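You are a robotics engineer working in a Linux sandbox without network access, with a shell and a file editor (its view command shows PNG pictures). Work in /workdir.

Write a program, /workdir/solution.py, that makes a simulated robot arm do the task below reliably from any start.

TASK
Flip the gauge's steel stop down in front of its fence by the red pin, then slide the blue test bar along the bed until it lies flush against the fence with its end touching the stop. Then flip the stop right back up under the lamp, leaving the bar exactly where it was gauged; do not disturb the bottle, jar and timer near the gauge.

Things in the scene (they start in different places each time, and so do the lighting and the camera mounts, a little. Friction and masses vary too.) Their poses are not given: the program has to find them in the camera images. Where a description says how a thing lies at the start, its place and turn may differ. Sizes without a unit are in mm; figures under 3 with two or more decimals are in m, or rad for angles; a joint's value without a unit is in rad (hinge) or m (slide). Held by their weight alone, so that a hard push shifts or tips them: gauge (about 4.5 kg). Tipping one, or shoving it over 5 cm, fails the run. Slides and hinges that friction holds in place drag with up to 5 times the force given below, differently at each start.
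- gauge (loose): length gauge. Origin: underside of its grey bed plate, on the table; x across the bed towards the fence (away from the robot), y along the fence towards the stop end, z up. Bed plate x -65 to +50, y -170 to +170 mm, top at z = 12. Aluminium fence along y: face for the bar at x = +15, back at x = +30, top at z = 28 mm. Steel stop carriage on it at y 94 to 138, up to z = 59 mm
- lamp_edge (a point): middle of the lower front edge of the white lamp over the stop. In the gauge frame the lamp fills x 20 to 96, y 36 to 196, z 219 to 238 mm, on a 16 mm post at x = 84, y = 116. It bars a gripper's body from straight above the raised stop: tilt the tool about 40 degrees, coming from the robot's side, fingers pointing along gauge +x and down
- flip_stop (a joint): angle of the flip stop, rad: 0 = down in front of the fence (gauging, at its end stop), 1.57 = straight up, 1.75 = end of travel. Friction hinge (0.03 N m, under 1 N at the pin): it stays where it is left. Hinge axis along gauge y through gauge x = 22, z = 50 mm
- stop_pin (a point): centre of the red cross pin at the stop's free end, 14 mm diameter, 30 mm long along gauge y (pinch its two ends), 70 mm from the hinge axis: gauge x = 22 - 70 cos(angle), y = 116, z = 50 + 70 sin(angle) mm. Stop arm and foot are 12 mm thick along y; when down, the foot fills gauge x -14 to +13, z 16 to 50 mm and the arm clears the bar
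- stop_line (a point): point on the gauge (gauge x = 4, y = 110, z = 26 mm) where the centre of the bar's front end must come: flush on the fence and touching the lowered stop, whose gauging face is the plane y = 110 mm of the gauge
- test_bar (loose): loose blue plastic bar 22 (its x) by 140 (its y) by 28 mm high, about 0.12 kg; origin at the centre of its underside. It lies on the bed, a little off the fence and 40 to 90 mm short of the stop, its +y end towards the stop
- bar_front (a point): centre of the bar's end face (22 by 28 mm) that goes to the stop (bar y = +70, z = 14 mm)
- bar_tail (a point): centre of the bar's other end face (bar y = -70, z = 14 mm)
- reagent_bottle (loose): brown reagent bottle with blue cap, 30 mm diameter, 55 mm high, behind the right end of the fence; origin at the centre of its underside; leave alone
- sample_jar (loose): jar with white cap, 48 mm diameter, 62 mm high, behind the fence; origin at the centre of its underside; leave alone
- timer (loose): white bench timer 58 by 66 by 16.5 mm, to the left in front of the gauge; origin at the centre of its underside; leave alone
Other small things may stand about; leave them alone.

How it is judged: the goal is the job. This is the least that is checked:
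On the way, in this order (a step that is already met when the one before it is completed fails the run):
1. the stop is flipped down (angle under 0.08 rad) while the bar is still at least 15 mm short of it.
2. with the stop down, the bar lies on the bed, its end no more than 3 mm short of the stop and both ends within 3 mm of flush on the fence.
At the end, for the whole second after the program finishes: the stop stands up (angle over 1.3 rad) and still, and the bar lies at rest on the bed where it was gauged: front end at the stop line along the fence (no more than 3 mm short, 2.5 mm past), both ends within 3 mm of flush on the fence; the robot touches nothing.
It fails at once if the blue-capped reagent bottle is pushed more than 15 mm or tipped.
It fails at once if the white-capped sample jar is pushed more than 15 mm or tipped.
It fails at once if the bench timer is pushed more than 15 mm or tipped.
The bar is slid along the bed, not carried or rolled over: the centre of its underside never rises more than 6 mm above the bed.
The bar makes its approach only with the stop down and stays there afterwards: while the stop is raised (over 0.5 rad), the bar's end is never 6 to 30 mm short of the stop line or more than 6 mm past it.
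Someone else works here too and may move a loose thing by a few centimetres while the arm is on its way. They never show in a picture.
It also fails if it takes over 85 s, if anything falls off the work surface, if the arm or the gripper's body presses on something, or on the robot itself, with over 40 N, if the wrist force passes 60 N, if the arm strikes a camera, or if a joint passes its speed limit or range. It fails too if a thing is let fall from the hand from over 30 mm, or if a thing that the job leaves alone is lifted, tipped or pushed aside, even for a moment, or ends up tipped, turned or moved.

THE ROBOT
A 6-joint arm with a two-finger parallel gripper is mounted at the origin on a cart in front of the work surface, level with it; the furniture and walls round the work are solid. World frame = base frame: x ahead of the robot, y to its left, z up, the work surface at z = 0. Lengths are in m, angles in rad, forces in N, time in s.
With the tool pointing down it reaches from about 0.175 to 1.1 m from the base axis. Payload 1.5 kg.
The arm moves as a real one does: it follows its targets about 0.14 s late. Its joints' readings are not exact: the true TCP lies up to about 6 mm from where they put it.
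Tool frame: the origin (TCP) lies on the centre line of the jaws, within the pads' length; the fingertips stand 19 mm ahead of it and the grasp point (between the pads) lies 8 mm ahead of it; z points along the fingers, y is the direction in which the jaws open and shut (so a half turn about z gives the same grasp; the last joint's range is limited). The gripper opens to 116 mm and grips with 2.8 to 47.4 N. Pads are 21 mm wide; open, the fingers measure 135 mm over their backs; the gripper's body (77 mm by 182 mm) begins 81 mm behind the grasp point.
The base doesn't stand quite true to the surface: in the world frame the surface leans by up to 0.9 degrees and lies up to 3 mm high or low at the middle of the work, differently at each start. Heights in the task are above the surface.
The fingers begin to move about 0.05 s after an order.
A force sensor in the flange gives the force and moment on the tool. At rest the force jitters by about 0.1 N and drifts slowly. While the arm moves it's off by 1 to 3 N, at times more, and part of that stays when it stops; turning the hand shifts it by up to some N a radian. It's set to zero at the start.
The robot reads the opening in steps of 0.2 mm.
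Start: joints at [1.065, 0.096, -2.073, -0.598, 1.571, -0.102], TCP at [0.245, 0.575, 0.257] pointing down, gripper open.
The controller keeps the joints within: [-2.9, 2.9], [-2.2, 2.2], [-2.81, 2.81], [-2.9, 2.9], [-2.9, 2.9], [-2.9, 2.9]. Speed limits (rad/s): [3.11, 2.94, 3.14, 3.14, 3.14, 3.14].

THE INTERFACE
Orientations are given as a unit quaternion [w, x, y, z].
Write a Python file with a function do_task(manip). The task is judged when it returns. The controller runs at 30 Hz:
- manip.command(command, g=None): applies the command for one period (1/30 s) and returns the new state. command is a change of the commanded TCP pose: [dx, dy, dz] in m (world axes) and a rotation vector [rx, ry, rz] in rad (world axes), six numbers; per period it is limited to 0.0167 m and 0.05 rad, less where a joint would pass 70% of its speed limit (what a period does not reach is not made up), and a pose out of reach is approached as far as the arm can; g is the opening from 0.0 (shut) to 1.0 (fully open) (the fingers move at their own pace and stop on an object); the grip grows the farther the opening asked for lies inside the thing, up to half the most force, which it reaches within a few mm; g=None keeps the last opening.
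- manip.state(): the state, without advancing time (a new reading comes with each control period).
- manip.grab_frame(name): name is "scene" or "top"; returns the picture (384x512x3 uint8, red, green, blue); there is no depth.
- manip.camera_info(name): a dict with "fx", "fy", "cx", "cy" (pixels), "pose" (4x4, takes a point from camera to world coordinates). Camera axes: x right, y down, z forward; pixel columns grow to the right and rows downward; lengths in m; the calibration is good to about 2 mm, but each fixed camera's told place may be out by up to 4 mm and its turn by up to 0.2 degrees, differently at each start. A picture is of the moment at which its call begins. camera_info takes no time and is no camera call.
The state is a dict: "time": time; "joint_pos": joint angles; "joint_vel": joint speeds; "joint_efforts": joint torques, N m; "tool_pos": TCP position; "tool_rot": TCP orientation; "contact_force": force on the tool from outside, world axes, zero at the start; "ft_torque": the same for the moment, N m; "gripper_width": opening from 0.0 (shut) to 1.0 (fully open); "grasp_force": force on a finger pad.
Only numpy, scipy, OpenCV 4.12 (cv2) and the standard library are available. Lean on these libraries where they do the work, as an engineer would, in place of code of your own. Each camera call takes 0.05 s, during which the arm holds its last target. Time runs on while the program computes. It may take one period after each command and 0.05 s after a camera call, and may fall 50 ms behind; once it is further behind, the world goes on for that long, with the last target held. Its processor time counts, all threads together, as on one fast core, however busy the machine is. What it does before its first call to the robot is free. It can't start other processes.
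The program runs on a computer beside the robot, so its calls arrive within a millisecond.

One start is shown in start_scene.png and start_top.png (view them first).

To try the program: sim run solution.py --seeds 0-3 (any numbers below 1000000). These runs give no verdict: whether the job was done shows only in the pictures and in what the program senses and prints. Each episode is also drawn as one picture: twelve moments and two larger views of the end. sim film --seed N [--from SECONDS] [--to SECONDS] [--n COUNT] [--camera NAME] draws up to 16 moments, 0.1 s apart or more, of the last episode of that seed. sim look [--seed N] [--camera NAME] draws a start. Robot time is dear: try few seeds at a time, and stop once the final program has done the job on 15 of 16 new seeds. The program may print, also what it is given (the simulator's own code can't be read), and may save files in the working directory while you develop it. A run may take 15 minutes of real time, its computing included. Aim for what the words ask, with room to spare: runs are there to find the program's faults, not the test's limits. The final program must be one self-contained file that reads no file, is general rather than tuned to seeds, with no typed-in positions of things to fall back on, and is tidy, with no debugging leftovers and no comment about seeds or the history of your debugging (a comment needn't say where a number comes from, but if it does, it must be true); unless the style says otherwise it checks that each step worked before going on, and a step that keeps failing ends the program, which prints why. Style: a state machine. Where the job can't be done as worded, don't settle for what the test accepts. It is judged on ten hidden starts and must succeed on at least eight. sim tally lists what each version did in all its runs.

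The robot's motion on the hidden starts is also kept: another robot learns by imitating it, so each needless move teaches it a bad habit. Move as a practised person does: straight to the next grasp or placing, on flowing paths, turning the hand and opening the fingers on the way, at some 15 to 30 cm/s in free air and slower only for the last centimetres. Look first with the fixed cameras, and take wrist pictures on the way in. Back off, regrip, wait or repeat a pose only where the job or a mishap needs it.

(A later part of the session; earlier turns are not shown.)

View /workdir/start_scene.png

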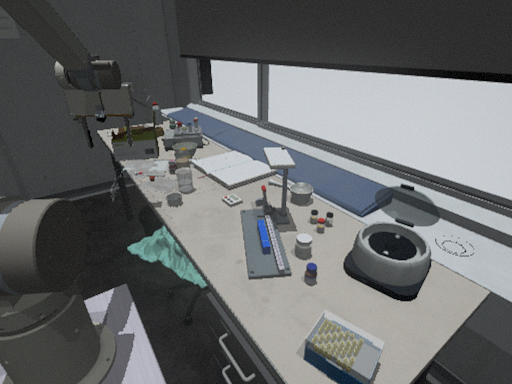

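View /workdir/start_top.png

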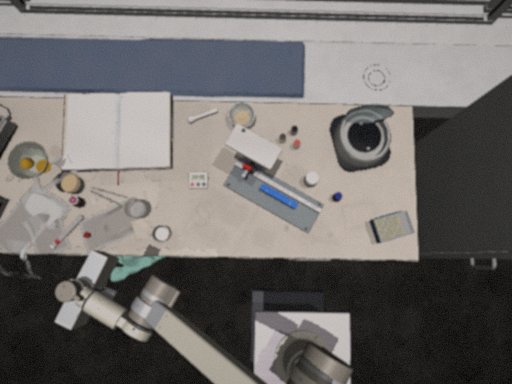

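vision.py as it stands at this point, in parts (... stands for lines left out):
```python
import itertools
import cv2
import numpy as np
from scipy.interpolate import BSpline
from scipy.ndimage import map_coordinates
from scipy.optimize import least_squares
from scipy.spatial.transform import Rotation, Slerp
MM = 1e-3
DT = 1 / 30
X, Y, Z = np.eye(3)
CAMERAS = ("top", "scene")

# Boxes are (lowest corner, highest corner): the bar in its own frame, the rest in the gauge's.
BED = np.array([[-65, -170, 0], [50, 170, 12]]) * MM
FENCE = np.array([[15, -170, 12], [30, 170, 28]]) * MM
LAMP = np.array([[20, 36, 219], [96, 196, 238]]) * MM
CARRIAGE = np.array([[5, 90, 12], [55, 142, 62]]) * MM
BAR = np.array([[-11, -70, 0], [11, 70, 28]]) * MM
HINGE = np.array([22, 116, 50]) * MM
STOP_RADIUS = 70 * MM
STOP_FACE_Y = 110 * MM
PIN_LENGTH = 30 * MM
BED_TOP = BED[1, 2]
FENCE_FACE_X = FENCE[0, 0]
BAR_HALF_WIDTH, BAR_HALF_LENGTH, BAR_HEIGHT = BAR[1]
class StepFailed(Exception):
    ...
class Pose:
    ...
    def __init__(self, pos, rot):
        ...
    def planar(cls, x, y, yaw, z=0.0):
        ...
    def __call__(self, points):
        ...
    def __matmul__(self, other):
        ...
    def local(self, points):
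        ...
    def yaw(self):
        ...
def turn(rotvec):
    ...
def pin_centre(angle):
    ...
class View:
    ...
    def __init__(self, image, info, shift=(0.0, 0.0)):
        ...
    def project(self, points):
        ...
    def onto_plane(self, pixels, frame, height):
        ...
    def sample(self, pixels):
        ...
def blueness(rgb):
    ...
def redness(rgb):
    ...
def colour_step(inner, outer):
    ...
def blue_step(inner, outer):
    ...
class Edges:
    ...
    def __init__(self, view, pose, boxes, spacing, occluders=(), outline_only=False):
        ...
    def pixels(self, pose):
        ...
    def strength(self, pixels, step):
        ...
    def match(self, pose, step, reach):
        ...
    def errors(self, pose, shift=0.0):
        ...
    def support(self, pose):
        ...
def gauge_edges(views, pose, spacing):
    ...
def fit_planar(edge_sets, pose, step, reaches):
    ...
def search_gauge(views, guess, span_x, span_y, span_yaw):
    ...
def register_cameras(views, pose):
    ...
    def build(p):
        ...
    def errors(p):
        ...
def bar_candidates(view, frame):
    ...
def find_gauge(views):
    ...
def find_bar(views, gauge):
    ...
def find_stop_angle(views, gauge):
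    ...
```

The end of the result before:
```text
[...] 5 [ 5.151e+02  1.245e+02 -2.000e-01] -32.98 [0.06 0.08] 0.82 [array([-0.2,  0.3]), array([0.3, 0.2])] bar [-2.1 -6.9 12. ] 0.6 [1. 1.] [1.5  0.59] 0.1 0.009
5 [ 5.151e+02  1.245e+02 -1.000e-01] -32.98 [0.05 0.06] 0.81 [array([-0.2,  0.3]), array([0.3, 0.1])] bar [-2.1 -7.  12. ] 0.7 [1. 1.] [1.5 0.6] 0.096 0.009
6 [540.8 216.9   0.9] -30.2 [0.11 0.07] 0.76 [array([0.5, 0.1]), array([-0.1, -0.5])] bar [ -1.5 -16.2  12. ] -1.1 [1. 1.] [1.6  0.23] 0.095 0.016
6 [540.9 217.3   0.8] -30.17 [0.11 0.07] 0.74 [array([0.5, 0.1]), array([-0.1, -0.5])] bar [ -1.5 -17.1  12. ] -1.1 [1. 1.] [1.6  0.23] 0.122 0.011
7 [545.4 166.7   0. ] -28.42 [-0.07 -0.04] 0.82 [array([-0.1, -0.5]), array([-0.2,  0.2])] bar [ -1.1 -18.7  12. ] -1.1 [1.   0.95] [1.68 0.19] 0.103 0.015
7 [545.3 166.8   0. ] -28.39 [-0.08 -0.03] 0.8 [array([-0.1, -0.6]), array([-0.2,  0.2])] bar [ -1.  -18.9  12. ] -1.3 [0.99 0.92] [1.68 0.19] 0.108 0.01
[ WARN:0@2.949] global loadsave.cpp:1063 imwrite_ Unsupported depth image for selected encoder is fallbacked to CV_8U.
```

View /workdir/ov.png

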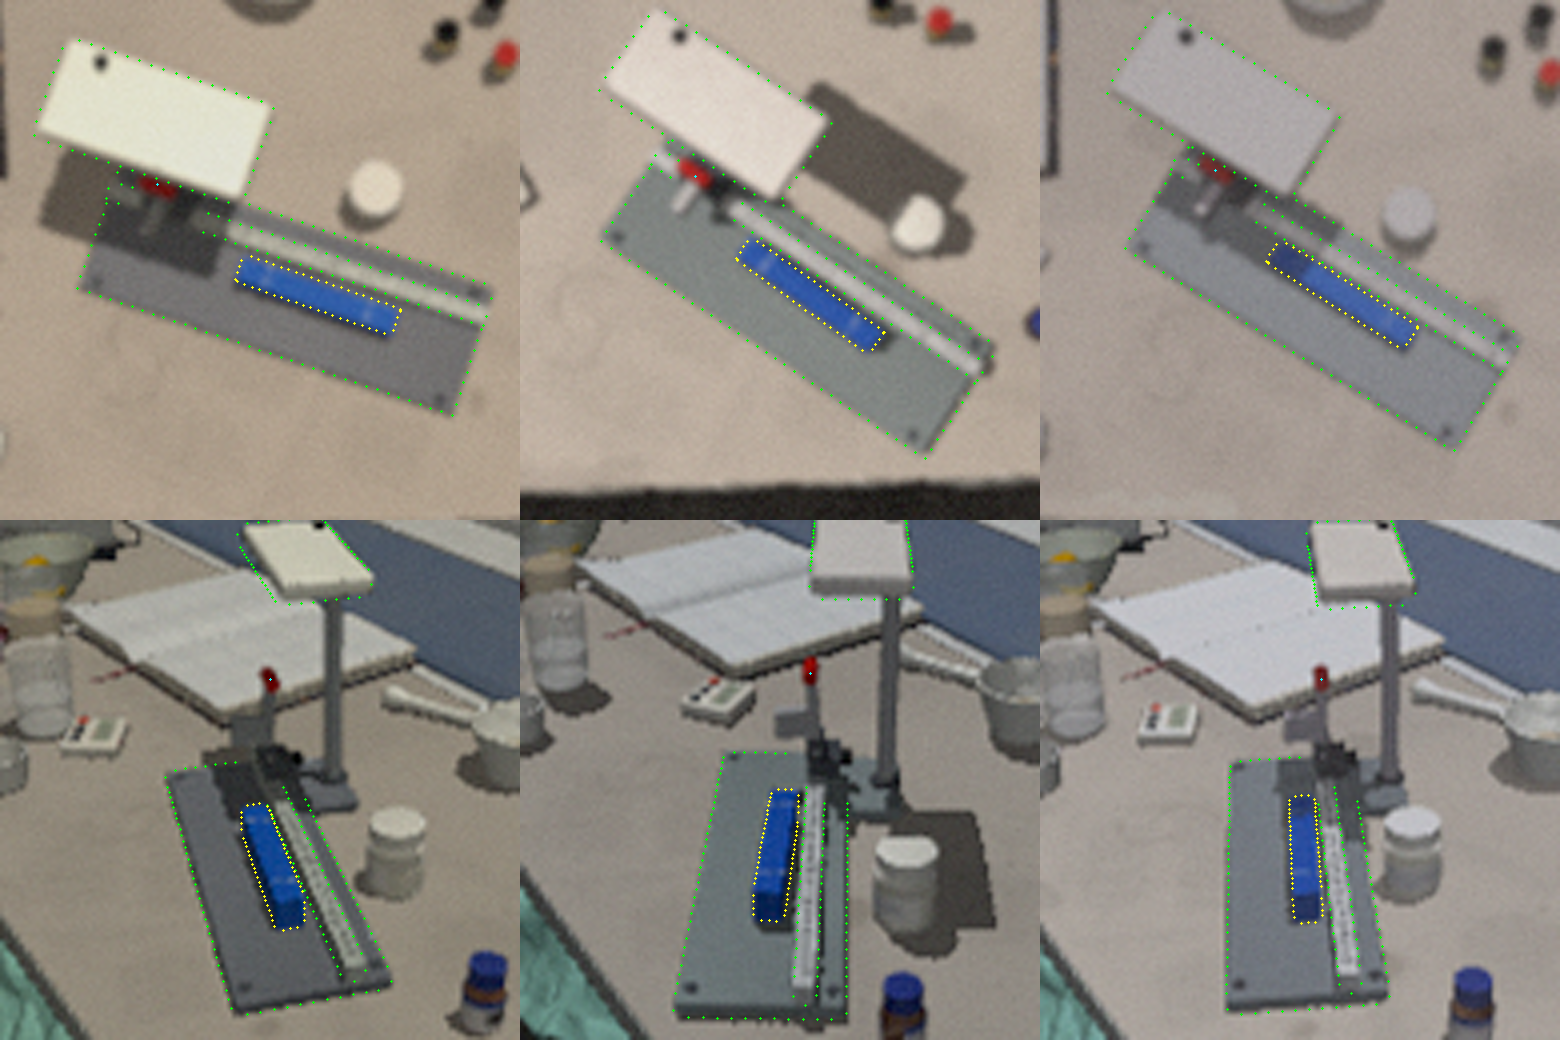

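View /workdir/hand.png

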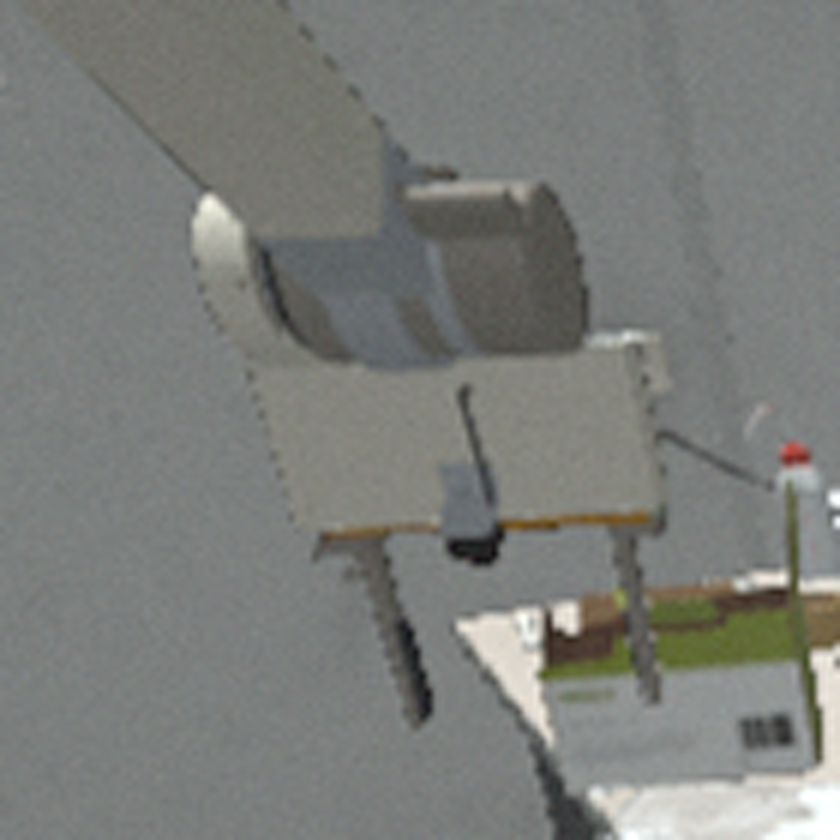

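```bash
cd /workdir; sed -i 's/\[20, 36, 219\]/[20, 36, 223]/' vision.py
cat > exp.py <<'E'
def hand_rot(tilt,swivel=0): return turn(swivel*Z)@turn(-tilt*Y)@np.diag([1.,-1,-1])
class Arm:
    def __init__(s,m):
        s.m=m;s.state=m.state();s.cmd=Pose(s.state['tool_pos'],Rotation.from_quat(np.roll(s.state['tool_rot'],-1)).as_matrix())
    def step(s,pos,rot=None,w=None):
        rot=s.cmd.rot if rot is None else rot
        s.state=s.m.command(np.r_[pos-s.cmd.pos,Rotation.from_matrix(rot@s.cmd.rot.T).as_rotvec()],None if w is None else w/.116)
        s.cmd=Pose(pos,rot)
    def glide(s,pts,rot=None,w=None,speed=.25):
        pts=np.vstack([s.cmd.pos,*pts]);k=len(pts)-1
        c=BSpline([0]*(k+1)+[1]*(k+1),pts,k)(np.linspace(0,1,100));s.follow(c,rot,w,speed)
    def follow(s,c,rot=None,w=None,speed=.25):
        rot=s.cmd.rot if rot is None else rot
        L=np.r_[0,np.cumsum(np.linalg.norm(np.diff(c,axis=0),axis=1))]
        R=Rotation.from_matrix([s.cmd.rot,rot]);sl=Slerp([0,1],R)
        T=max(L[-1]/speed,(R[1]*R[0].inv()).magnitude()/.85,np.sqrt(6*L[-1]/1.0));n=int(T/DT)+1
        for i in range(1,n+1):
            u=i/n;u=u*u*(3-2*u)
            s.step(np.array([np.interp(u*L[-1],L,a) for a in c.T]),sl(u).as_matrix(),w)
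    def hold(s,n,w=None):
        for _ in range(n): s.step(s.cmd.pos,None,w)
    def touch(s,d,dist,v,th=3):
        b=s.state['contact_force']
        for i in range(int(dist/v/DT)):
            s.step(s.cmd.pos+d*v*DT)
            if -(s.state['contact_force']-b)@d>th:
                s.step(s.cmd.pos-d*v*.16);return True
        return False
def do_task(m):
    a=Arm(m)
    def look(): return [View(m.grab_frame(n),m.camera_info(n)) for n in CAMERAS]
    def say(x): print(round(a.state['time'],2),x,(g.local(a.state['tool_pos'])*1e3).round(1))
    vs=look();g,_=find_gauge(vs);b,_=find_bar(vs,g);an,_=find_stop_angle(vs,g);m.note['g']=(g.pos,g.rot)
    R=g.rot@hand_rot(np.radians(42));z=R[:,2]
    tcp=lambda x:g(pin_centre(x))-.008*z
    pre=tcp(an)-.05*z
    a.glide([pre-.12*z,pre],R,.065);look();say('pre')
    a.glide([tcp(an)]);look();a.hold(4);say('at')
    a.hold(8,.045)
    for w in np.arange(.045,.0284,-.0005):
        a.hold(1,w)
    a.hold(8);say('closed')
    a.follow(tcp(np.linspace(an,.06,50)),speed=.07);say('swung')
    say(a.touch(-g.rot[:,2],.012,.012,4));a.hold(5);a.hold(8,.07);say('open')
    R=g.rot@hand_rot(np.radians(18),np.radians(11))
    corner=R@[.0105,.035,.019]
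    p=(g@b)([-.011+.0135-.012,-.070-.012,0])-corner
    a.glide([a.cmd.pos+.04*Z,p+.09*Z,p+.05*Z],R);look();say('hover')
    a.glide([p+.01*Z]);say(a.touch(-Z,.022,.015));a.hold(5);a.glide([a.cmd.pos+.003*Z]);a.hold(5);look()
    say(a.touch(g.rot[:,0],.04,.015));a.hold(10);a.glide([a.cmd.pos-.001*g.rot[:,0]]);look()
    say(a.touch(g.rot[:,1],.12,.02,4));a.hold(10);look()
    a.glide([a.cmd.pos+g.rot@[-.01,-.01,0],a.cmd.pos+g.rot@[-.02,-.01,.06]]);a.hold(5);look()
E
cat > harness.py <<'E'

_do=do_task
def do_task(m):
    import pickle
    class W:
        log=[];frames=[];note={}
        def state(s): return m.state()
        def camera_info(s,n): return m.camera_info(n)
        def grab_frame(s,n):
            t=m.state()['time'];f=m.grab_frame(n);s.frames.append((t,n,f));return f
        def command(s,c,g=None):
            st=m.command(c,g);s.log.append((np.array(c),g,st));return st
    w=W();s0=m.state()
    try: _do(w)
    finally:
        fn='/workdir/data/r_%.5f.pkl'%m.camera_info('top')['pose'][0][3];print(fn)
        pickle.dump(dict(s0=s0,log=w.log,frames=w.frames,note=w.note,info={n:m.camera_info(n) for n in('top','scene')}),open(fn,'wb'))
E
cat > dump.py <<'E'
import sys,pickle
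from vision import *
d=pickle.load(open(sys.argv[1],'rb'));a,b,k=map(float,sys.argv[2:5])
g,_=find_gauge([View(f,d['info'][n]) for t,n,f in d['frames'][:2]])
c=d['s0']['tool_pos'].copy();f=lambda v:' '.join('%7.1f'%x for x in v)
for i,(u,w,s) in enumerate(d['log']):
    c+=u[:3]
    if a<=s['time']<=b and i%k==0: print('%5.2f'%s['time'],f(g.local(s['tool_pos'])*1e3),'|',f((c-s['tool_pos'])@g.rot*1e3),'|F',f(s['contact_force']@g.rot),'|w',f([s['gripper_width']*116,s['grasp_force']]))
E
cat vision.py exp.py harness.py > dev.py; sim run dev.py --seeds 0; python3 dump.py data/r_0.36087.pkl 0 30 2; ls pics
```

```text
seed 0: ran (14.17 s, 0.07 s of it while the program computed)
  peaks (forces smoothed over 0.04 s; joint_speed as a share of its limit): {'wrist_N': 24.16, 'joint_speed': 0.25}
  printed:
    2.44 pre [-33.5 112.6 167.1]
    3.34 at [  6.2 116.1 125.7]
    5.01 closed [  6.6 116.7 126.4]
    6.38 swung [-50.1 120.1  68.1]
    7.38 False [-51.  120.2  54.3]
    7.81 open [-50.6 119.3  52. ]
    8.91 hover [-35.3 -44.9  86.9]
    9.84 True [-37.2 -51.2  37. ]
    10.64 True [-37.  -51.7  37.6]
    11.51 True [-37.1 -51.6  37.3]
    /workdir/data/r_0.36087.pkl
seed 0 drawn, picture: /workdir/pics/film_9_0.png
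1 run
 0.21  -464.4   190.7   253.4 |     0.3    -0.1     0.0 |F    -0.0     0.0     0.1 |w   115.9     0.0
 0.28  -464.4   190.7   253.4 |     2.6    -0.5    -0.0 |F    -0.0     0.1     0.1 |w   113.2     0.0
 0.34  -464.3   190.7   253.5 |     6.9    -1.5    -0.2 |F    -0.5     0.0    -0.1 |w   106.0     0.0
 0.41  -462.8   191.1   254.6 |    11.8    -3.2    -1.4 |F    -0.9    -0.3     0.3 |w    97.6     0.0
 0.47  -458.8   191.0   255.5 |    16.0    -4.8    -2.3 |F    -0.2     0.4    -0.3 |w    88.9     0.0
 0.54  -452.1   189.4   255.3 |    19.3    -5.2    -2.2 |F    -0.8     0.1    -0.8 |w    80.2     0.0
 0.61  -443.4   187.1   254.7 |    22.2    -5.4    -1.8 |F    -0.7     0.2     0.3 |w    71.5     0.0
 0.68  -433.2   184.8   254.2 |    25.1    -5.8    -1.8 |F    -1.1     0.0     0.4 |w    66.7     0.0
 0.74  -421.7   182.5   254.1 |    28.0    -6.4    -2.0 |F    -0.5    -0.6     0.0 |w    65.3     0.0
 0.81  -408.8   180.0   253.9 |    30.6    -7.1    -2.4 |F     0.1    -0.3     0.2 |w    65.1     0.0
 0.88  -394.5   177.2   253.6 |    33.0    -7.6    -2.8 |F     0.8     0.5    -0.1 |w    65.0     0.0
 0.94  -379.1   174.1   253.0 |    35.0    -8.0    -3.2 |F     1.5    -0.5    -0.1 |w    65.0     0.0
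 1.01  -362.7   170.8   252.3 |    36.8    -8.3    -3.7 |F     1.9     1.3     0.2 |w    65.0     0.0
 1.07  -345.3   167.3   251.4 |    38.3    -8.6    -4.1 |F     1.3     1.3     1.1 |w    65.0     0.0
 1.14  -327.2   163.8   250.3 |    39.5    -8.8    -4.7 |F     2.4     1.3     1.1 |w    65.0     0.0
 1.21  -308.5   160.1   249.0 |    40.5    -8.9    -5.3 |F     3.0     1.9     0.8 |w    65.0     0.0
 1.27  -289.3   156.4   247.5 |    41.1    -8.8    -6.2 |F     2.9     0.1     1.1 |w    65.0     0.0
 1.34  -269.7   152.7   247.3 |    41.4    -8.9    -8.6 |F     3.1     0.4     0.3 |w    65.0     0.0
 1.41  -250.0   149.2   246.7 |    41.4    -9.0   -11.1 |F     3.5     0.9     1.4 |w    65.0     0.0
 1.48  -230.2   145.7   244.7 |    41.1    -8.9   -12.5 |F     4.4     0.1     2.4 |w    65.0     0.0
 1.54  -210.5   142.1   241.7 |    40.5    -8.6   -13.4 |F     4.2     0.2     2.1 |w    65.0     0.0
 1.61  -191.1   138.6   238.1 |    39.6    -8.2   -14.1 |F     4.5     0.6     3.2 |w    65.0     0.0
 1.68  -172.1   135.3   234.1 |    38.3    -7.7   -14.9 |F     5.7    -1.5     2.7 |w    65.0     0.0
 1.74  -153.6   132.2   229.7 |    36.7    -7.1   -15.8 |F     6.0    -0.6     3.1 |w    65.0     0.0
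 1.81  -135.8   129.4   224.9 |    34.8    -6.5   -16.6 |F     5.6    -1.1     2.4 |w    65.0     0.0
 1.88  -119.1   126.1   219.0 |    32.7    -5.2   -16.7 |F     6.7    -1.5     3.5 |w    65.0     0.0
 1.94  -103.8   122.1   211.7 |    30.5    -2.8   -15.7 |F     7.6    -1.2     3.2 |w    65.0     0.0
 2.01   -89.9   118.1   203.8 |    28.3    -0.1   -14.2 |F     7.3    -2.7     3.4 |w    65.0     0.0
 2.08   -77.0   115.7   196.9 |    25.4     1.5   -13.5 |F     6.9    -2.9     3.1 |w    65.0     0.0
 2.14   -65.4   114.5   190.6 |    22.0     2.1   -13.3 |F     6.1    -2.7     3.8 |w    65.0     0.0
 2.21   -55.3   113.7   184.6 |    18.4     2.5   -12.7 |F     5.9    -4.1     3.9 |w    65.0     0.0
 2.27   -46.9   113.2   178.7 |    14.8     2.9   -11.3 |F     7.1    -2.7     4.1 |w    65.0     0.0
 2.34   -40.3   112.8   173.4 |    11.3     3.2    -9.1 |F     7.2    -2.9     3.6 |w    65.0     0.0
 2.41   -35.4   112.6   168.9 |     8.0     3.4    -6.3 |F     7.5    -3.5     3.4 |w    65.0     0.0
 2.58   -29.2   114.2   163.8 |     2.4     1.8    -1.8 |F     7.2    -4.0     4.0 |w    65.0     0.0
 2.64   -28.3   115.2   163.7 |     3.9     0.8    -4.5 |F     6.9    -3.8     3.8 |w    65.0     0.0
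 2.71   -27.0   116.0   163.4 |     6.8     0.0    -8.8 |F     6.4    -3.9     4.1 |w    65.0     0.0
 2.77   -24.3   116.5   161.4 |     9.4    -0.5   -12.8 |F     6.7    -3.7     3.8 |w    65.0     0.0
 2.84   -20.0   116.6   157.1 |    11.0    -0.6   -15.0 |F     6.8    -4.0     4.6 |w    65.0     0.0
 2.91   -14.8   116.6   150.7 |    11.5    -0.6   -14.9 |F     7.5    -4.1     4.2 |w    65.0     0.0
 2.98    -9.1   116.3   143.6 |    10.7    -0.3   -13.2 |F     7.1    -3.9     4.1 |w    65.0     0.0
 3.04    -3.7   115.9   136.9 |     8.7     0.1   -10.3 |F     6.9    -3.9     4.5 |w    65.0     0.0
 3.11     1.0   115.7   131.2 |     5.3     0.3    -6.0 |F     7.2    -3.0     3.7 |w    65.0     0.0
 3.27     6.1   115.7   125.4 |     0.2     0.3    -0.2 |F     7.0    -3.9     3.9 |w    65.0     0.0
 3.34     6.2   116.1   125.7 |     0.0    -0.1    -0.6 |F     7.0    -4.1     4.2 |w    65.0     0.0
 3.41     6.2   116.2   125.9 |     0.0    -0.2    -0.7 |F     6.8    -4.4     4.0 |w    64.5     0.0
 3.48     6.2   116.2   125.9 |     0.0    -0.2    -0.7 |F     7.0    -4.0     4.2 |w    58.8     0.0
 3.54     6.2   116.2   125.9 |     0.0    -0.2    -0.8 |F     6.9    -4.1     4.1 |w    50.8     0.0
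 3.61     6.2   116.3   125.9 |     0.1    -0.3    -0.8 |F     6.6    -4.1     4.0 |w    46.5     0.0
 3.67     6.2   116.3   125.9 |     0.1    -0.3    -0.8 |F     6.7    -3.9     4.0 |w    45.3     0.0
 3.74     6.2   116.3   125.9 |     0.1    -0.3    -0.8 |F     6.8    -4.3     4.2 |w    44.6     0.0
 3.81     6.2   116.3   125.9 |     0.1    -0.3    -0.8 |F     6.7    -4.2     3.7 |w    43.6     0.0
 3.88     6.2   116.3   125.9 |     0.1    -0.3    -0.8 |F     7.0    -4.2     4.0 |w    42.7     0.0
 3.94     6.2   116.3   125.9 |     0.1    -0.3    -0.8 |F     6.7    -4.0     3.9 |w    41.7     0.0
 4.01     6.2   116.3   125.9 |     0.1    -0.3    -0.8 |F     6.8    -3.9     4.0 |w    40.7     0.0
 4.08     6.2   116.3   125.9 |     0.1    -0.3    -0.8 |F     6.7    -4.1     4.1 |w    39.7     0.0
 4.14     6.2   116.3   125.9 |     0.1    -0.3    -0.7 |F     6.7    -4.4     4.0 |w    38.6     0.0
 4.21     6.2   116.3   125.9 |     0.1    -0.3    -0.8 |F     6.8    -4.2     4.0 |w    37.6     0.0
 4.28     6.2   116.3   125.9 |     0.1    -0.3    -0.8 |F     6.8    -4.0     4.2 |w    36.8     0.0
 4.34     6.2   116.3   125.9 |     0.1    -0.3    -0.8 |F     6.8    -4.1     4.1 |w    35.7     0.0
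 4.41     6.3   116.5   126.1 |    -0.0    -0.5    -0.9 |F     6.7    -3.9     4.2 |w    34.7     0.0
 4.47     6.4   116.8   126.3 |    -0.2    -0.8    -1.1 |F     6.8    -3.7     3.9 |w    33.7     0.0
 4.54     6.5   116.9   126.4 |    -0.2    -0.9    -1.2 |F     6.8    -4.1     4.1 |w    32.7     0.0
 4.61     6.5   116.9   126.4 |    -0.2    -0.9    -1.2 |F     6.7    -4.1     4.2 |w    31.6     0.0
 4.67     6.5   116.8   126.4 |    -0.2    -0.8    -1.2 |F     5.6    -7.2     5.0 |w    30.8     1.6
 4.74     6.6   116.7   126.4 |    -0.3    -0.7    -1.2 |F     4.4   -13.6     7.8 |w    29.7    16.0
 4.81     6.6   116.7   126.4 |    -0.3    -0.7    -1.2 |F     4.4   -13.8     7.7 |w    29.7    23.7
 4.88     6.5   116.7   126.4 |    -0.3    -0.7    -1.2 |F     4.5   -13.6     7.7 |w    29.7    23.7
 4.94     6.6   116.7   126.4 |    -0.3    -0.7    -1.2 |F     4.5   -13.5     7.9 |w    29.7    23.7
 5.01     6.6   116.7   126.4 |    -0.3    -0.7    -1.2 |F     4.5   -13.6     7.7 |w    29.7    23.7
 5.08     6.6   116.7   126.4 |    -0.9    -0.7    -1.3 |F     4.6   -13.6     7.7 |w    29.7    23.7
 5.14     6.6   116.7   126.4 |    -2.8    -0.7    -1.6 |F     4.4   -13.5     7.7 |w    29.7    23.7
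 5.21     6.6   116.7   126.4 |    -5.7    -0.7    -2.3 |F     4.6   -12.7     6.5 |w    29.7    23.7
 5.28     6.5   116.6   126.4 |    -9.5    -0.6    -3.3 |F     9.0   -12.2     2.6 |w    29.7    23.7
 5.34     5.4   116.8   126.3 |   -13.0    -0.8    -4.7 |F    11.3   -14.0    -1.2 |w    29.7    23.7
 5.41     2.9   117.0   125.9 |   -15.5    -1.0    -6.3 |F    12.8   -13.0    -1.1 |w    29.7    23.7
 5.47    -0.9   117.3   125.0 |   -17.1    -1.3    -8.2 |F    13.2   -13.4     0.6 |w    29.7    23.7
 5.54    -5.6   117.6   123.7 |   -17.8    -1.6   -10.4 |F    13.9   -13.0    -0.4 |w    29.7    23.7
 5.61   -10.8   117.9   122.0 |   -18.0    -1.9   -12.8 |F    12.9   -12.3     2.7 |w    29.7    23.7
 5.67   -15.8   118.0   119.6 |   -18.0    -2.0   -15.1 |F     9.6   -15.4    11.5 |w    29.7    23.7
 5.74   -21.0   118.3   116.2 |   -17.4    -2.3   -17.0 |F     6.2   -18.7    16.4 |w    29.7    23.7
 5.81   -26.4   119.0   111.7 |   -15.9    -3.0   -18.1 |F     4.2   -15.4    15.7 |w    29.7    23.7
 5.88   -31.4   119.5   106.7 |   -14.2    -3.5   -18.8 |F     3.0   -14.9    16.0 |w    29.7    23.7
 5.94   -35.9   120.0   101.0 |   -12.3    -4.0   -18.8 |F     1.3   -13.0    15.3 |w    29.7    23.7
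 6.01   -39.8   120.3    94.9 |   -10.4    -4.3   -18.2 |F    -0.8   -10.8    14.8 |w    29.7    23.7
 6.08   -43.2   120.3    88.8 |    -8.4    -4.3   -17.0 |F    -1.9    -7.7    13.8 |w    29.7    23.7
 6.14   -45.9   120.1    82.9 |    -6.5    -4.1   -15.4 |F     1.4    -0.2    11.2 |w    29.7    23.7
 6.21   -47.8   119.9    77.8 |    -5.1    -3.9   -13.8 |F     3.2     5.5    10.0 |w    29.6    23.7
 6.28   -49.0   120.0    73.3 |    -4.1    -4.0   -11.7 |F     0.3     4.7    10.1 |w    29.6    23.7
 6.34   -49.9   120.1    69.6 |    -3.4    -4.1    -9.3 |F     0.5     5.3     9.7 |w    29.6    23.7
 6.41   -50.3   120.1    67.0 |    -2.9    -4.1    -7.2 |F     0.2     5.8     9.3 |w    29.6    23.7
 6.47   -50.5   120.1    65.4 |    -2.7    -4.1    -6.4 |F    -0.6     5.8     9.7 |w    29.6    23.7
 6.54   -50.6   120.1    64.4 |    -2.6    -4.1    -6.3 |F    -1.1     5.2     9.7 |w    29.6    23.7
 6.61   -50.7   120.1    63.7 |    -2.5    -4.1    -6.4 |F    -1.5     5.5     9.5 |w    29.6    23.7
 6.67   -50.8   120.2    62.9 |    -2.5    -4.2    -6.4 |F    -1.9     5.4     9.8 |w    29.6    23.7
 6.74   -50.8   120.2    62.1 |    -2.4    -4.2    -6.4 |F    -2.2     5.6     9.4 |w    29.6    23.7
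 6.81   -50.9   120.2    61.3 |    -2.3    -4.2    -6.4 |F    -2.2     5.2     9.2 |w    29.6    23.7
 6.88   -50.9   120.2    60.5 |    -2.3    -4.2    -6.3 |F    -2.6     5.5     9.2 |w    29.6    23.7
 6.94   -51.0   120.2    59.6 |    -2.3    -4.2    -6.3 |F    -2.7     5.9     9.0 |w    29.6    23.7
 7.01   -51.0   120.2    58.8 |    -2.2    -4.2    -6.3 |F    -2.4     5.6     8.9 |w    29.6    23.7
 7.08   -51.0   120.2    58.0 |    -2.2    -4.2    -6.2 |F    -2.8     5.9     8.9 |w    29.6    23.7
 7.14   -51.0   120.2    57.2 |    -2.2    -4.2    -6.2 |F    -3.0     6.0     9.2 |w    29.6    23.7
 7.21   -51.0   120.2    56.4 |    -2.2    -4.2    -6.2 |F    -2.7     6.0     8.7 |w    29.6    23.7
 7.28   -51.0   120.2    55.5 |    -2.2    -4.2    -6.2 |F    -2.3     6.3     8.2 |w    29.6    23.7
 7.34   -51.0   120.2    54.7 |    -2.2    -4.2    -6.2 |F    -1.6     6.0     8.4 |w    29.6    23.7
 7.41   -51.0   120.2    53.9 |    -2.3    -4.2    -5.8 |F    -1.4     5.9     8.4 |w    29.6    23.7
 7.47   -50.9   120.2    53.2 |    -2.3    -4.2    -5.1 |F    -0.4     6.1     7.9 |w    29.6    23.7
 7.54   -50.9   120.3    53.0 |    -2.3    -4.3    -4.9 |F    -3.3     4.7    11.4 |w    29.6    23.7
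 7.61   -50.8   120.3    52.9 |    -2.4    -4.3    -4.8 |F     2.5     4.2     7.2 |w    30.1     3.8
 7.67   -50.6   119.8    52.7 |    -2.6    -3.8    -4.6 |F     7.0    -3.8     4.4 |w    35.9     0.0
 7.74   -50.6   119.5    52.3 |    -2.6    -3.5    -4.2 |F     7.0    -3.8     4.0 |w    43.8     0.0
 7.81   -50.6   119.3    52.0 |    -2.7    -3.3    -3.9 |F     7.3    -3.6     3.9 |w    52.3     0.0
 7.88   -50.6   119.1    51.7 |    -2.6    -3.3    -1.4 |F     7.0    -3.4     4.0 |w    61.0     0.0
 7.94   -50.8   118.5    50.8 |    -2.2    -4.5     4.9 |F     7.1    -3.3     4.4 |w    67.7     0.0
 8.01   -52.7   117.1    49.9 |     0.3    -8.7    12.9 |F     7.3    -3.9     3.0 |w    69.4     0.0
 8.07   -54.9   114.4    53.3 |     3.5   -15.5    16.7 |F     6.5    -2.4     2.7 |w    69.9     0.0
 8.14   -55.2   109.4    60.2 |     5.3   -22.8    16.3 |F     6.5    -3.6     3.5 |w    69.9     0.0
 8.21   -54.3   101.1    67.9 |     6.0   -29.2    14.4 |F     5.6    -3.1     4.2 |w    69.9     0.0
 8.28   -54.1    92.9    75.3 |     7.7   -37.1    11.9 |F    -1.8     9.0     1.3 |w    70.1     5.9
 8.34   -51.5    79.8    82.8 |     7.0   -41.1     8.3 |F     4.1     7.0     3.1 |w    70.1     5.4
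 8.41   -49.5    63.7    87.5 |     7.1   -42.3     6.4 |F     4.1     7.6     1.7 |w    70.1     5.6
 8.47   -47.3    46.1    91.2 |     6.8   -41.9     4.4 |F     4.5     6.0     1.6 |w    70.1     5.0
 8.54   -45.1    28.3    94.0 |     6.5   -40.4     2.0 |F     4.9     6.3     0.8 |w    70.1     4.8
 8.61   -42.9    11.1    95.9 |     6.0   -38.1    -1.0 |F     5.1     4.9     0.1 |w    70.1     4.7
 8.68   -40.7    -5.2    96.5 |     5.3   -34.4    -4.5 |F     5.0     5.0     0.5 |w    70.1     4.5
 8.74   -38.5   -19.7    96.2 |     4.1   -29.1    -9.0 |F     4.7     5.5     5.5 |w    70.1     4.5
 8.81   -36.7   -31.8    94.0 |     3.0   -21.5   -12.7 |F     3.4     5.9     5.0 |w    70.1     4.8
 8.88   -35.7   -41.5    89.3 |     2.0   -12.6   -11.9 |F     4.0     2.9     3.6 |w    70.1     3.7
 9.04   -34.9   -49.2    81.0 |     1.2    -4.9    -4.7 |F     3.3     6.7     4.1 |w    70.1     5.4
 9.11   -35.0   -49.4    80.0 |     1.3    -4.7    -7.3 |F     3.9     6.3     3.9 |w    70.1     5.1
 9.18   -35.1   -49.3    78.7 |     1.5    -4.8   -12.2 |F     3.7     5.2     4.6 |w    70.1     4.4
 9.24   -35.4   -49.5    75.5 |     1.9    -4.6   -16.6 |F     4.2     6.6     4.3 |w    70.1     4.9
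 9.31   -36.0   -50.1    70.0 |     2.5    -4.0   -19.1 |F     4.4     5.8    13.7 |w    70.1     5.0
 9.38   -36.3   -50.1    63.5 |     2.8    -4.0   -19.7 |F     2.7     8.3    14.3 |w    70.1     6.0
 9.44   -36.5   -50.2    55.9 |     3.0    -4.0   -17.1 |F     1.3     8.7    15.1 |w    70.1     6.2
 9.51   -36.7   -50.5    48.6 |     3.2    -3.7   -11.7 |F     2.0     9.0    13.1 |w    70.1     6.3
 9.57   -36.9   -51.0    43.0 |     3.5    -3.2    -7.2 |F     4.0     7.8    12.3 |w    70.1     5.2
 9.64   -37.2   -51.3    39.8 |     3.7    -2.9    -4.9 |F     3.7     7.9    13.0 |w    70.1     5.7
 9.71   -37.3   -51.3    38.3 |     3.8    -2.9    -4.5 |F     2.4     7.4    12.6 |w    70.1     5.6
 9.78   -37.2   -51.3    37.5 |     3.8    -2.9    -4.6 |F     1.9     6.7    13.9 |w    70.1     6.1
 9.84   -37.2   -51.2    37.0 |     3.7    -3.0    -2.3 |F    -1.4     2.9    21.4 |w    70.1    10.0
 9.91   -37.1   -51.2    36.9 |     3.7    -3.0    -2.2 |F    -2.9     1.2    22.9 |w    70.1    10.3
 9.97   -37.1   -51.2    36.9 |     3.7    -3.0    -2.2 |F    -3.0     1.3    23.4 |w    70.1    10.5
10.04   -37.1   -51.2    36.9 |     3.7    -3.0    -1.8 |F    -3.1     1.3    23.5 |w    70.1    10.5
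10.11   -37.1   -51.2    36.9 |     3.7    -3.0    -0.2 |F    -3.2     1.3    23.4 |w    70.1    10.5
10.18   -37.1   -51.2    37.1 |     3.7    -3.0     0.7 |F    -1.3     3.0    15.4 |w    70.1     8.3
10.24   -37.2   -51.3    37.3 |     3.7    -2.9     0.4 |F     1.8     6.0     8.2 |w    70.1     6.6
10.31   -37.3   -51.3    37.6 |     3.8    -2.8     0.1 |F     4.1     7.4     2.7 |w    70.1     5.8
10.47   -37.3   -51.5    37.6 |     4.3    -2.7     0.1 |F     5.0     5.8     2.7 |w    70.1     5.0
10.54   -37.3   -51.5    37.6 |     5.3    -2.7     0.1 |F     4.7     6.3     3.0 |w    70.1     5.1
10.61   -37.2   -51.6    37.6 |     6.2    -2.6     0.1 |F     1.2     7.1     4.2 |w    70.1     6.0
10.68   -36.9   -51.8    37.6 |     3.5    -2.3     0.2 |F    -0.3     5.9     6.1 |w    70.1     5.9
10.74   -36.9   -51.8    37.6 |     3.5    -2.3     0.2 |F     0.2     5.7     5.9 |w    70.1     5.8
10.81   -36.9   -51.8    37.6 |     3.5    -2.3     0.2 |F     0.0     5.8     5.9 |w    70.1     5.8
10.88   -36.9   -51.8    37.6 |     3.5    -2.3     0.2 |F     0.1     5.9     5.9 |w    70.1     5.8
10.94   -36.9   -51.8    37.6 |     3.5    -2.3     0.2 |F     0.2     5.8     5.9 |w    70.1     5.8
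11.01   -36.9   -51.9    37.6 |     3.3    -2.3     0.2 |F     0.0     5.8     5.8 |w    70.1     5.8
11.07   -36.9   -51.8    37.6 |     2.5    -2.3     0.2 |F    -0.2     5.7     5.7 |w    70.1     5.8
11.24   -36.9   -51.9    37.6 |     2.5    -1.0     0.2 |F    -0.4     5.8     5.6 |w    70.1     5.9
11.31   -36.9   -51.9    37.5 |     2.6     0.4     0.2 |F    -1.1     5.6     6.4 |w    70.1     6.1
11.38   -37.0   -51.9    37.5 |     2.6     1.7     0.3 |F    -0.6     5.8     8.2 |w    70.1     6.6
11.44   -37.1   -51.8    37.4 |     2.8     3.0     0.3 |F     2.3     3.7     8.9 |w    70.1     5.8
11.51   -37.1   -51.6    37.3 |     2.7     0.2     0.4 |F     0.9    -1.7    12.7 |w    70.1     6.1
11.57   -37.1   -51.5    37.4 |     2.7     0.2     0.4 |F     1.1    -2.5    12.7 |w    70.1     5.9
11.64   -37.1   -51.5    37.4 |     2.7     0.2     0.4 |F     1.0    -2.6    12.7 |w    70.1     6.0
11.71   -37.1   -51.5    37.4 |     2.7     0.2     0.4 |F     1.0    -2.3    12.7 |w    70.1     6.0
11.78   -37.1   -51.5    37.4 |     2.7     0.2     0.4 |F     1.2    -2.2    12.7 |w    70.1     6.0
11.84   -37.1   -51.5    37.3 |     2.7     0.2     0.4 |F     1.1    -2.5    12.5 |w    70.1     6.0
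12.01   -37.1   -51.5    37.4 |     1.4    -1.1     0.6 |F     1.3    -2.5    12.4 |w    70.1     6.0
12.07   -37.1   -51.5    37.4 |    -1.8    -3.8     3.3 |F     1.1    -2.0     8.7 |w    70.1     5.0
12.14   -37.3   -51.8    38.4 |    -4.9    -5.9     8.6 |F     8.6     5.7    -1.0 |w    70.1     4.0
12.21   -38.2   -52.9    41.7 |    -7.0    -6.3    13.7 |F    10.1     4.8    -0.5 |w    70.1     3.5
12.28   -40.6   -55.3    47.0 |    -7.2    -5.0    17.9 |F     9.7     3.7    -1.3 |w    70.1     2.6
12.34   -43.7   -57.4    54.5 |    -6.3    -3.5    20.1 |F     9.6     3.5    -1.2 |w    70.1     2.5
12.41   -46.6   -59.4    63.3 |    -5.2    -1.8    20.2 |F     6.7    -2.3    -0.2 |w    70.1     0.5
12.47   -49.4   -60.7    72.5 |    -3.8    -0.7    18.4 |F     6.1    -2.8     0.4 |w    69.9     0.6
12.54   -51.2   -61.0    81.5 |    -2.9    -0.3    14.4 |F     6.5    -2.4     0.3 |w    69.9     0.6
12.61   -52.2   -60.8    89.5 |    -2.1    -0.5     8.3 |F     6.9    -2.7     1.8 |w    69.9     0.0
12.68   -52.5   -60.2    95.5 |    -1.9    -1.2     2.2 |F     7.6    -3.2     2.0 |w    69.9     0.0
12.74   -52.7   -60.0    98.4 |    -1.7    -1.4    -0.6 |F     7.8    -2.9     2.3 |w    69.9     0.0
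film_9_0.png
```

View /workdir/pics/film_9_0.png

```bash
cd /workdir; cat > fr.py <<'E'
import sys,pickle
from vision import *
d=pickle.load(open(sys.argv[1],'rb'))
vs=[View(f,d['info'][n]) for t,n,f in d['frames'][:2]];g,_=find_gauge(vs)
T=[[],[]]
for t,n,f in d['frames']:
    j=CAMERAS.index(n);c=vs[j].project(g([-.02,20e-3,.07])).astype(int)-70
    im=cv2.resize(f[c[1]:c[1]+140,c[0]:c[0]+140],(420,420),interpolation=cv2.INTER_CUBIC);cv2.putText(im,'%.1f'%t,(5,20),0,.7,(255,255,0),2);T[j].append(im)
for t in T:
    while len(t)%4:t.append(t[0]*0)
cv2.imwrite('fr.png',np.vstack([np.hstack(t[i:i+4]) for i in range(0,len(T[0]),4) for t in T])[...,::-1])
E
python3 fr.py data/r_0.36087.pkl; cp data/r_0.36087.pkl data/exp0.pkl
```

View /workdir/fr.png

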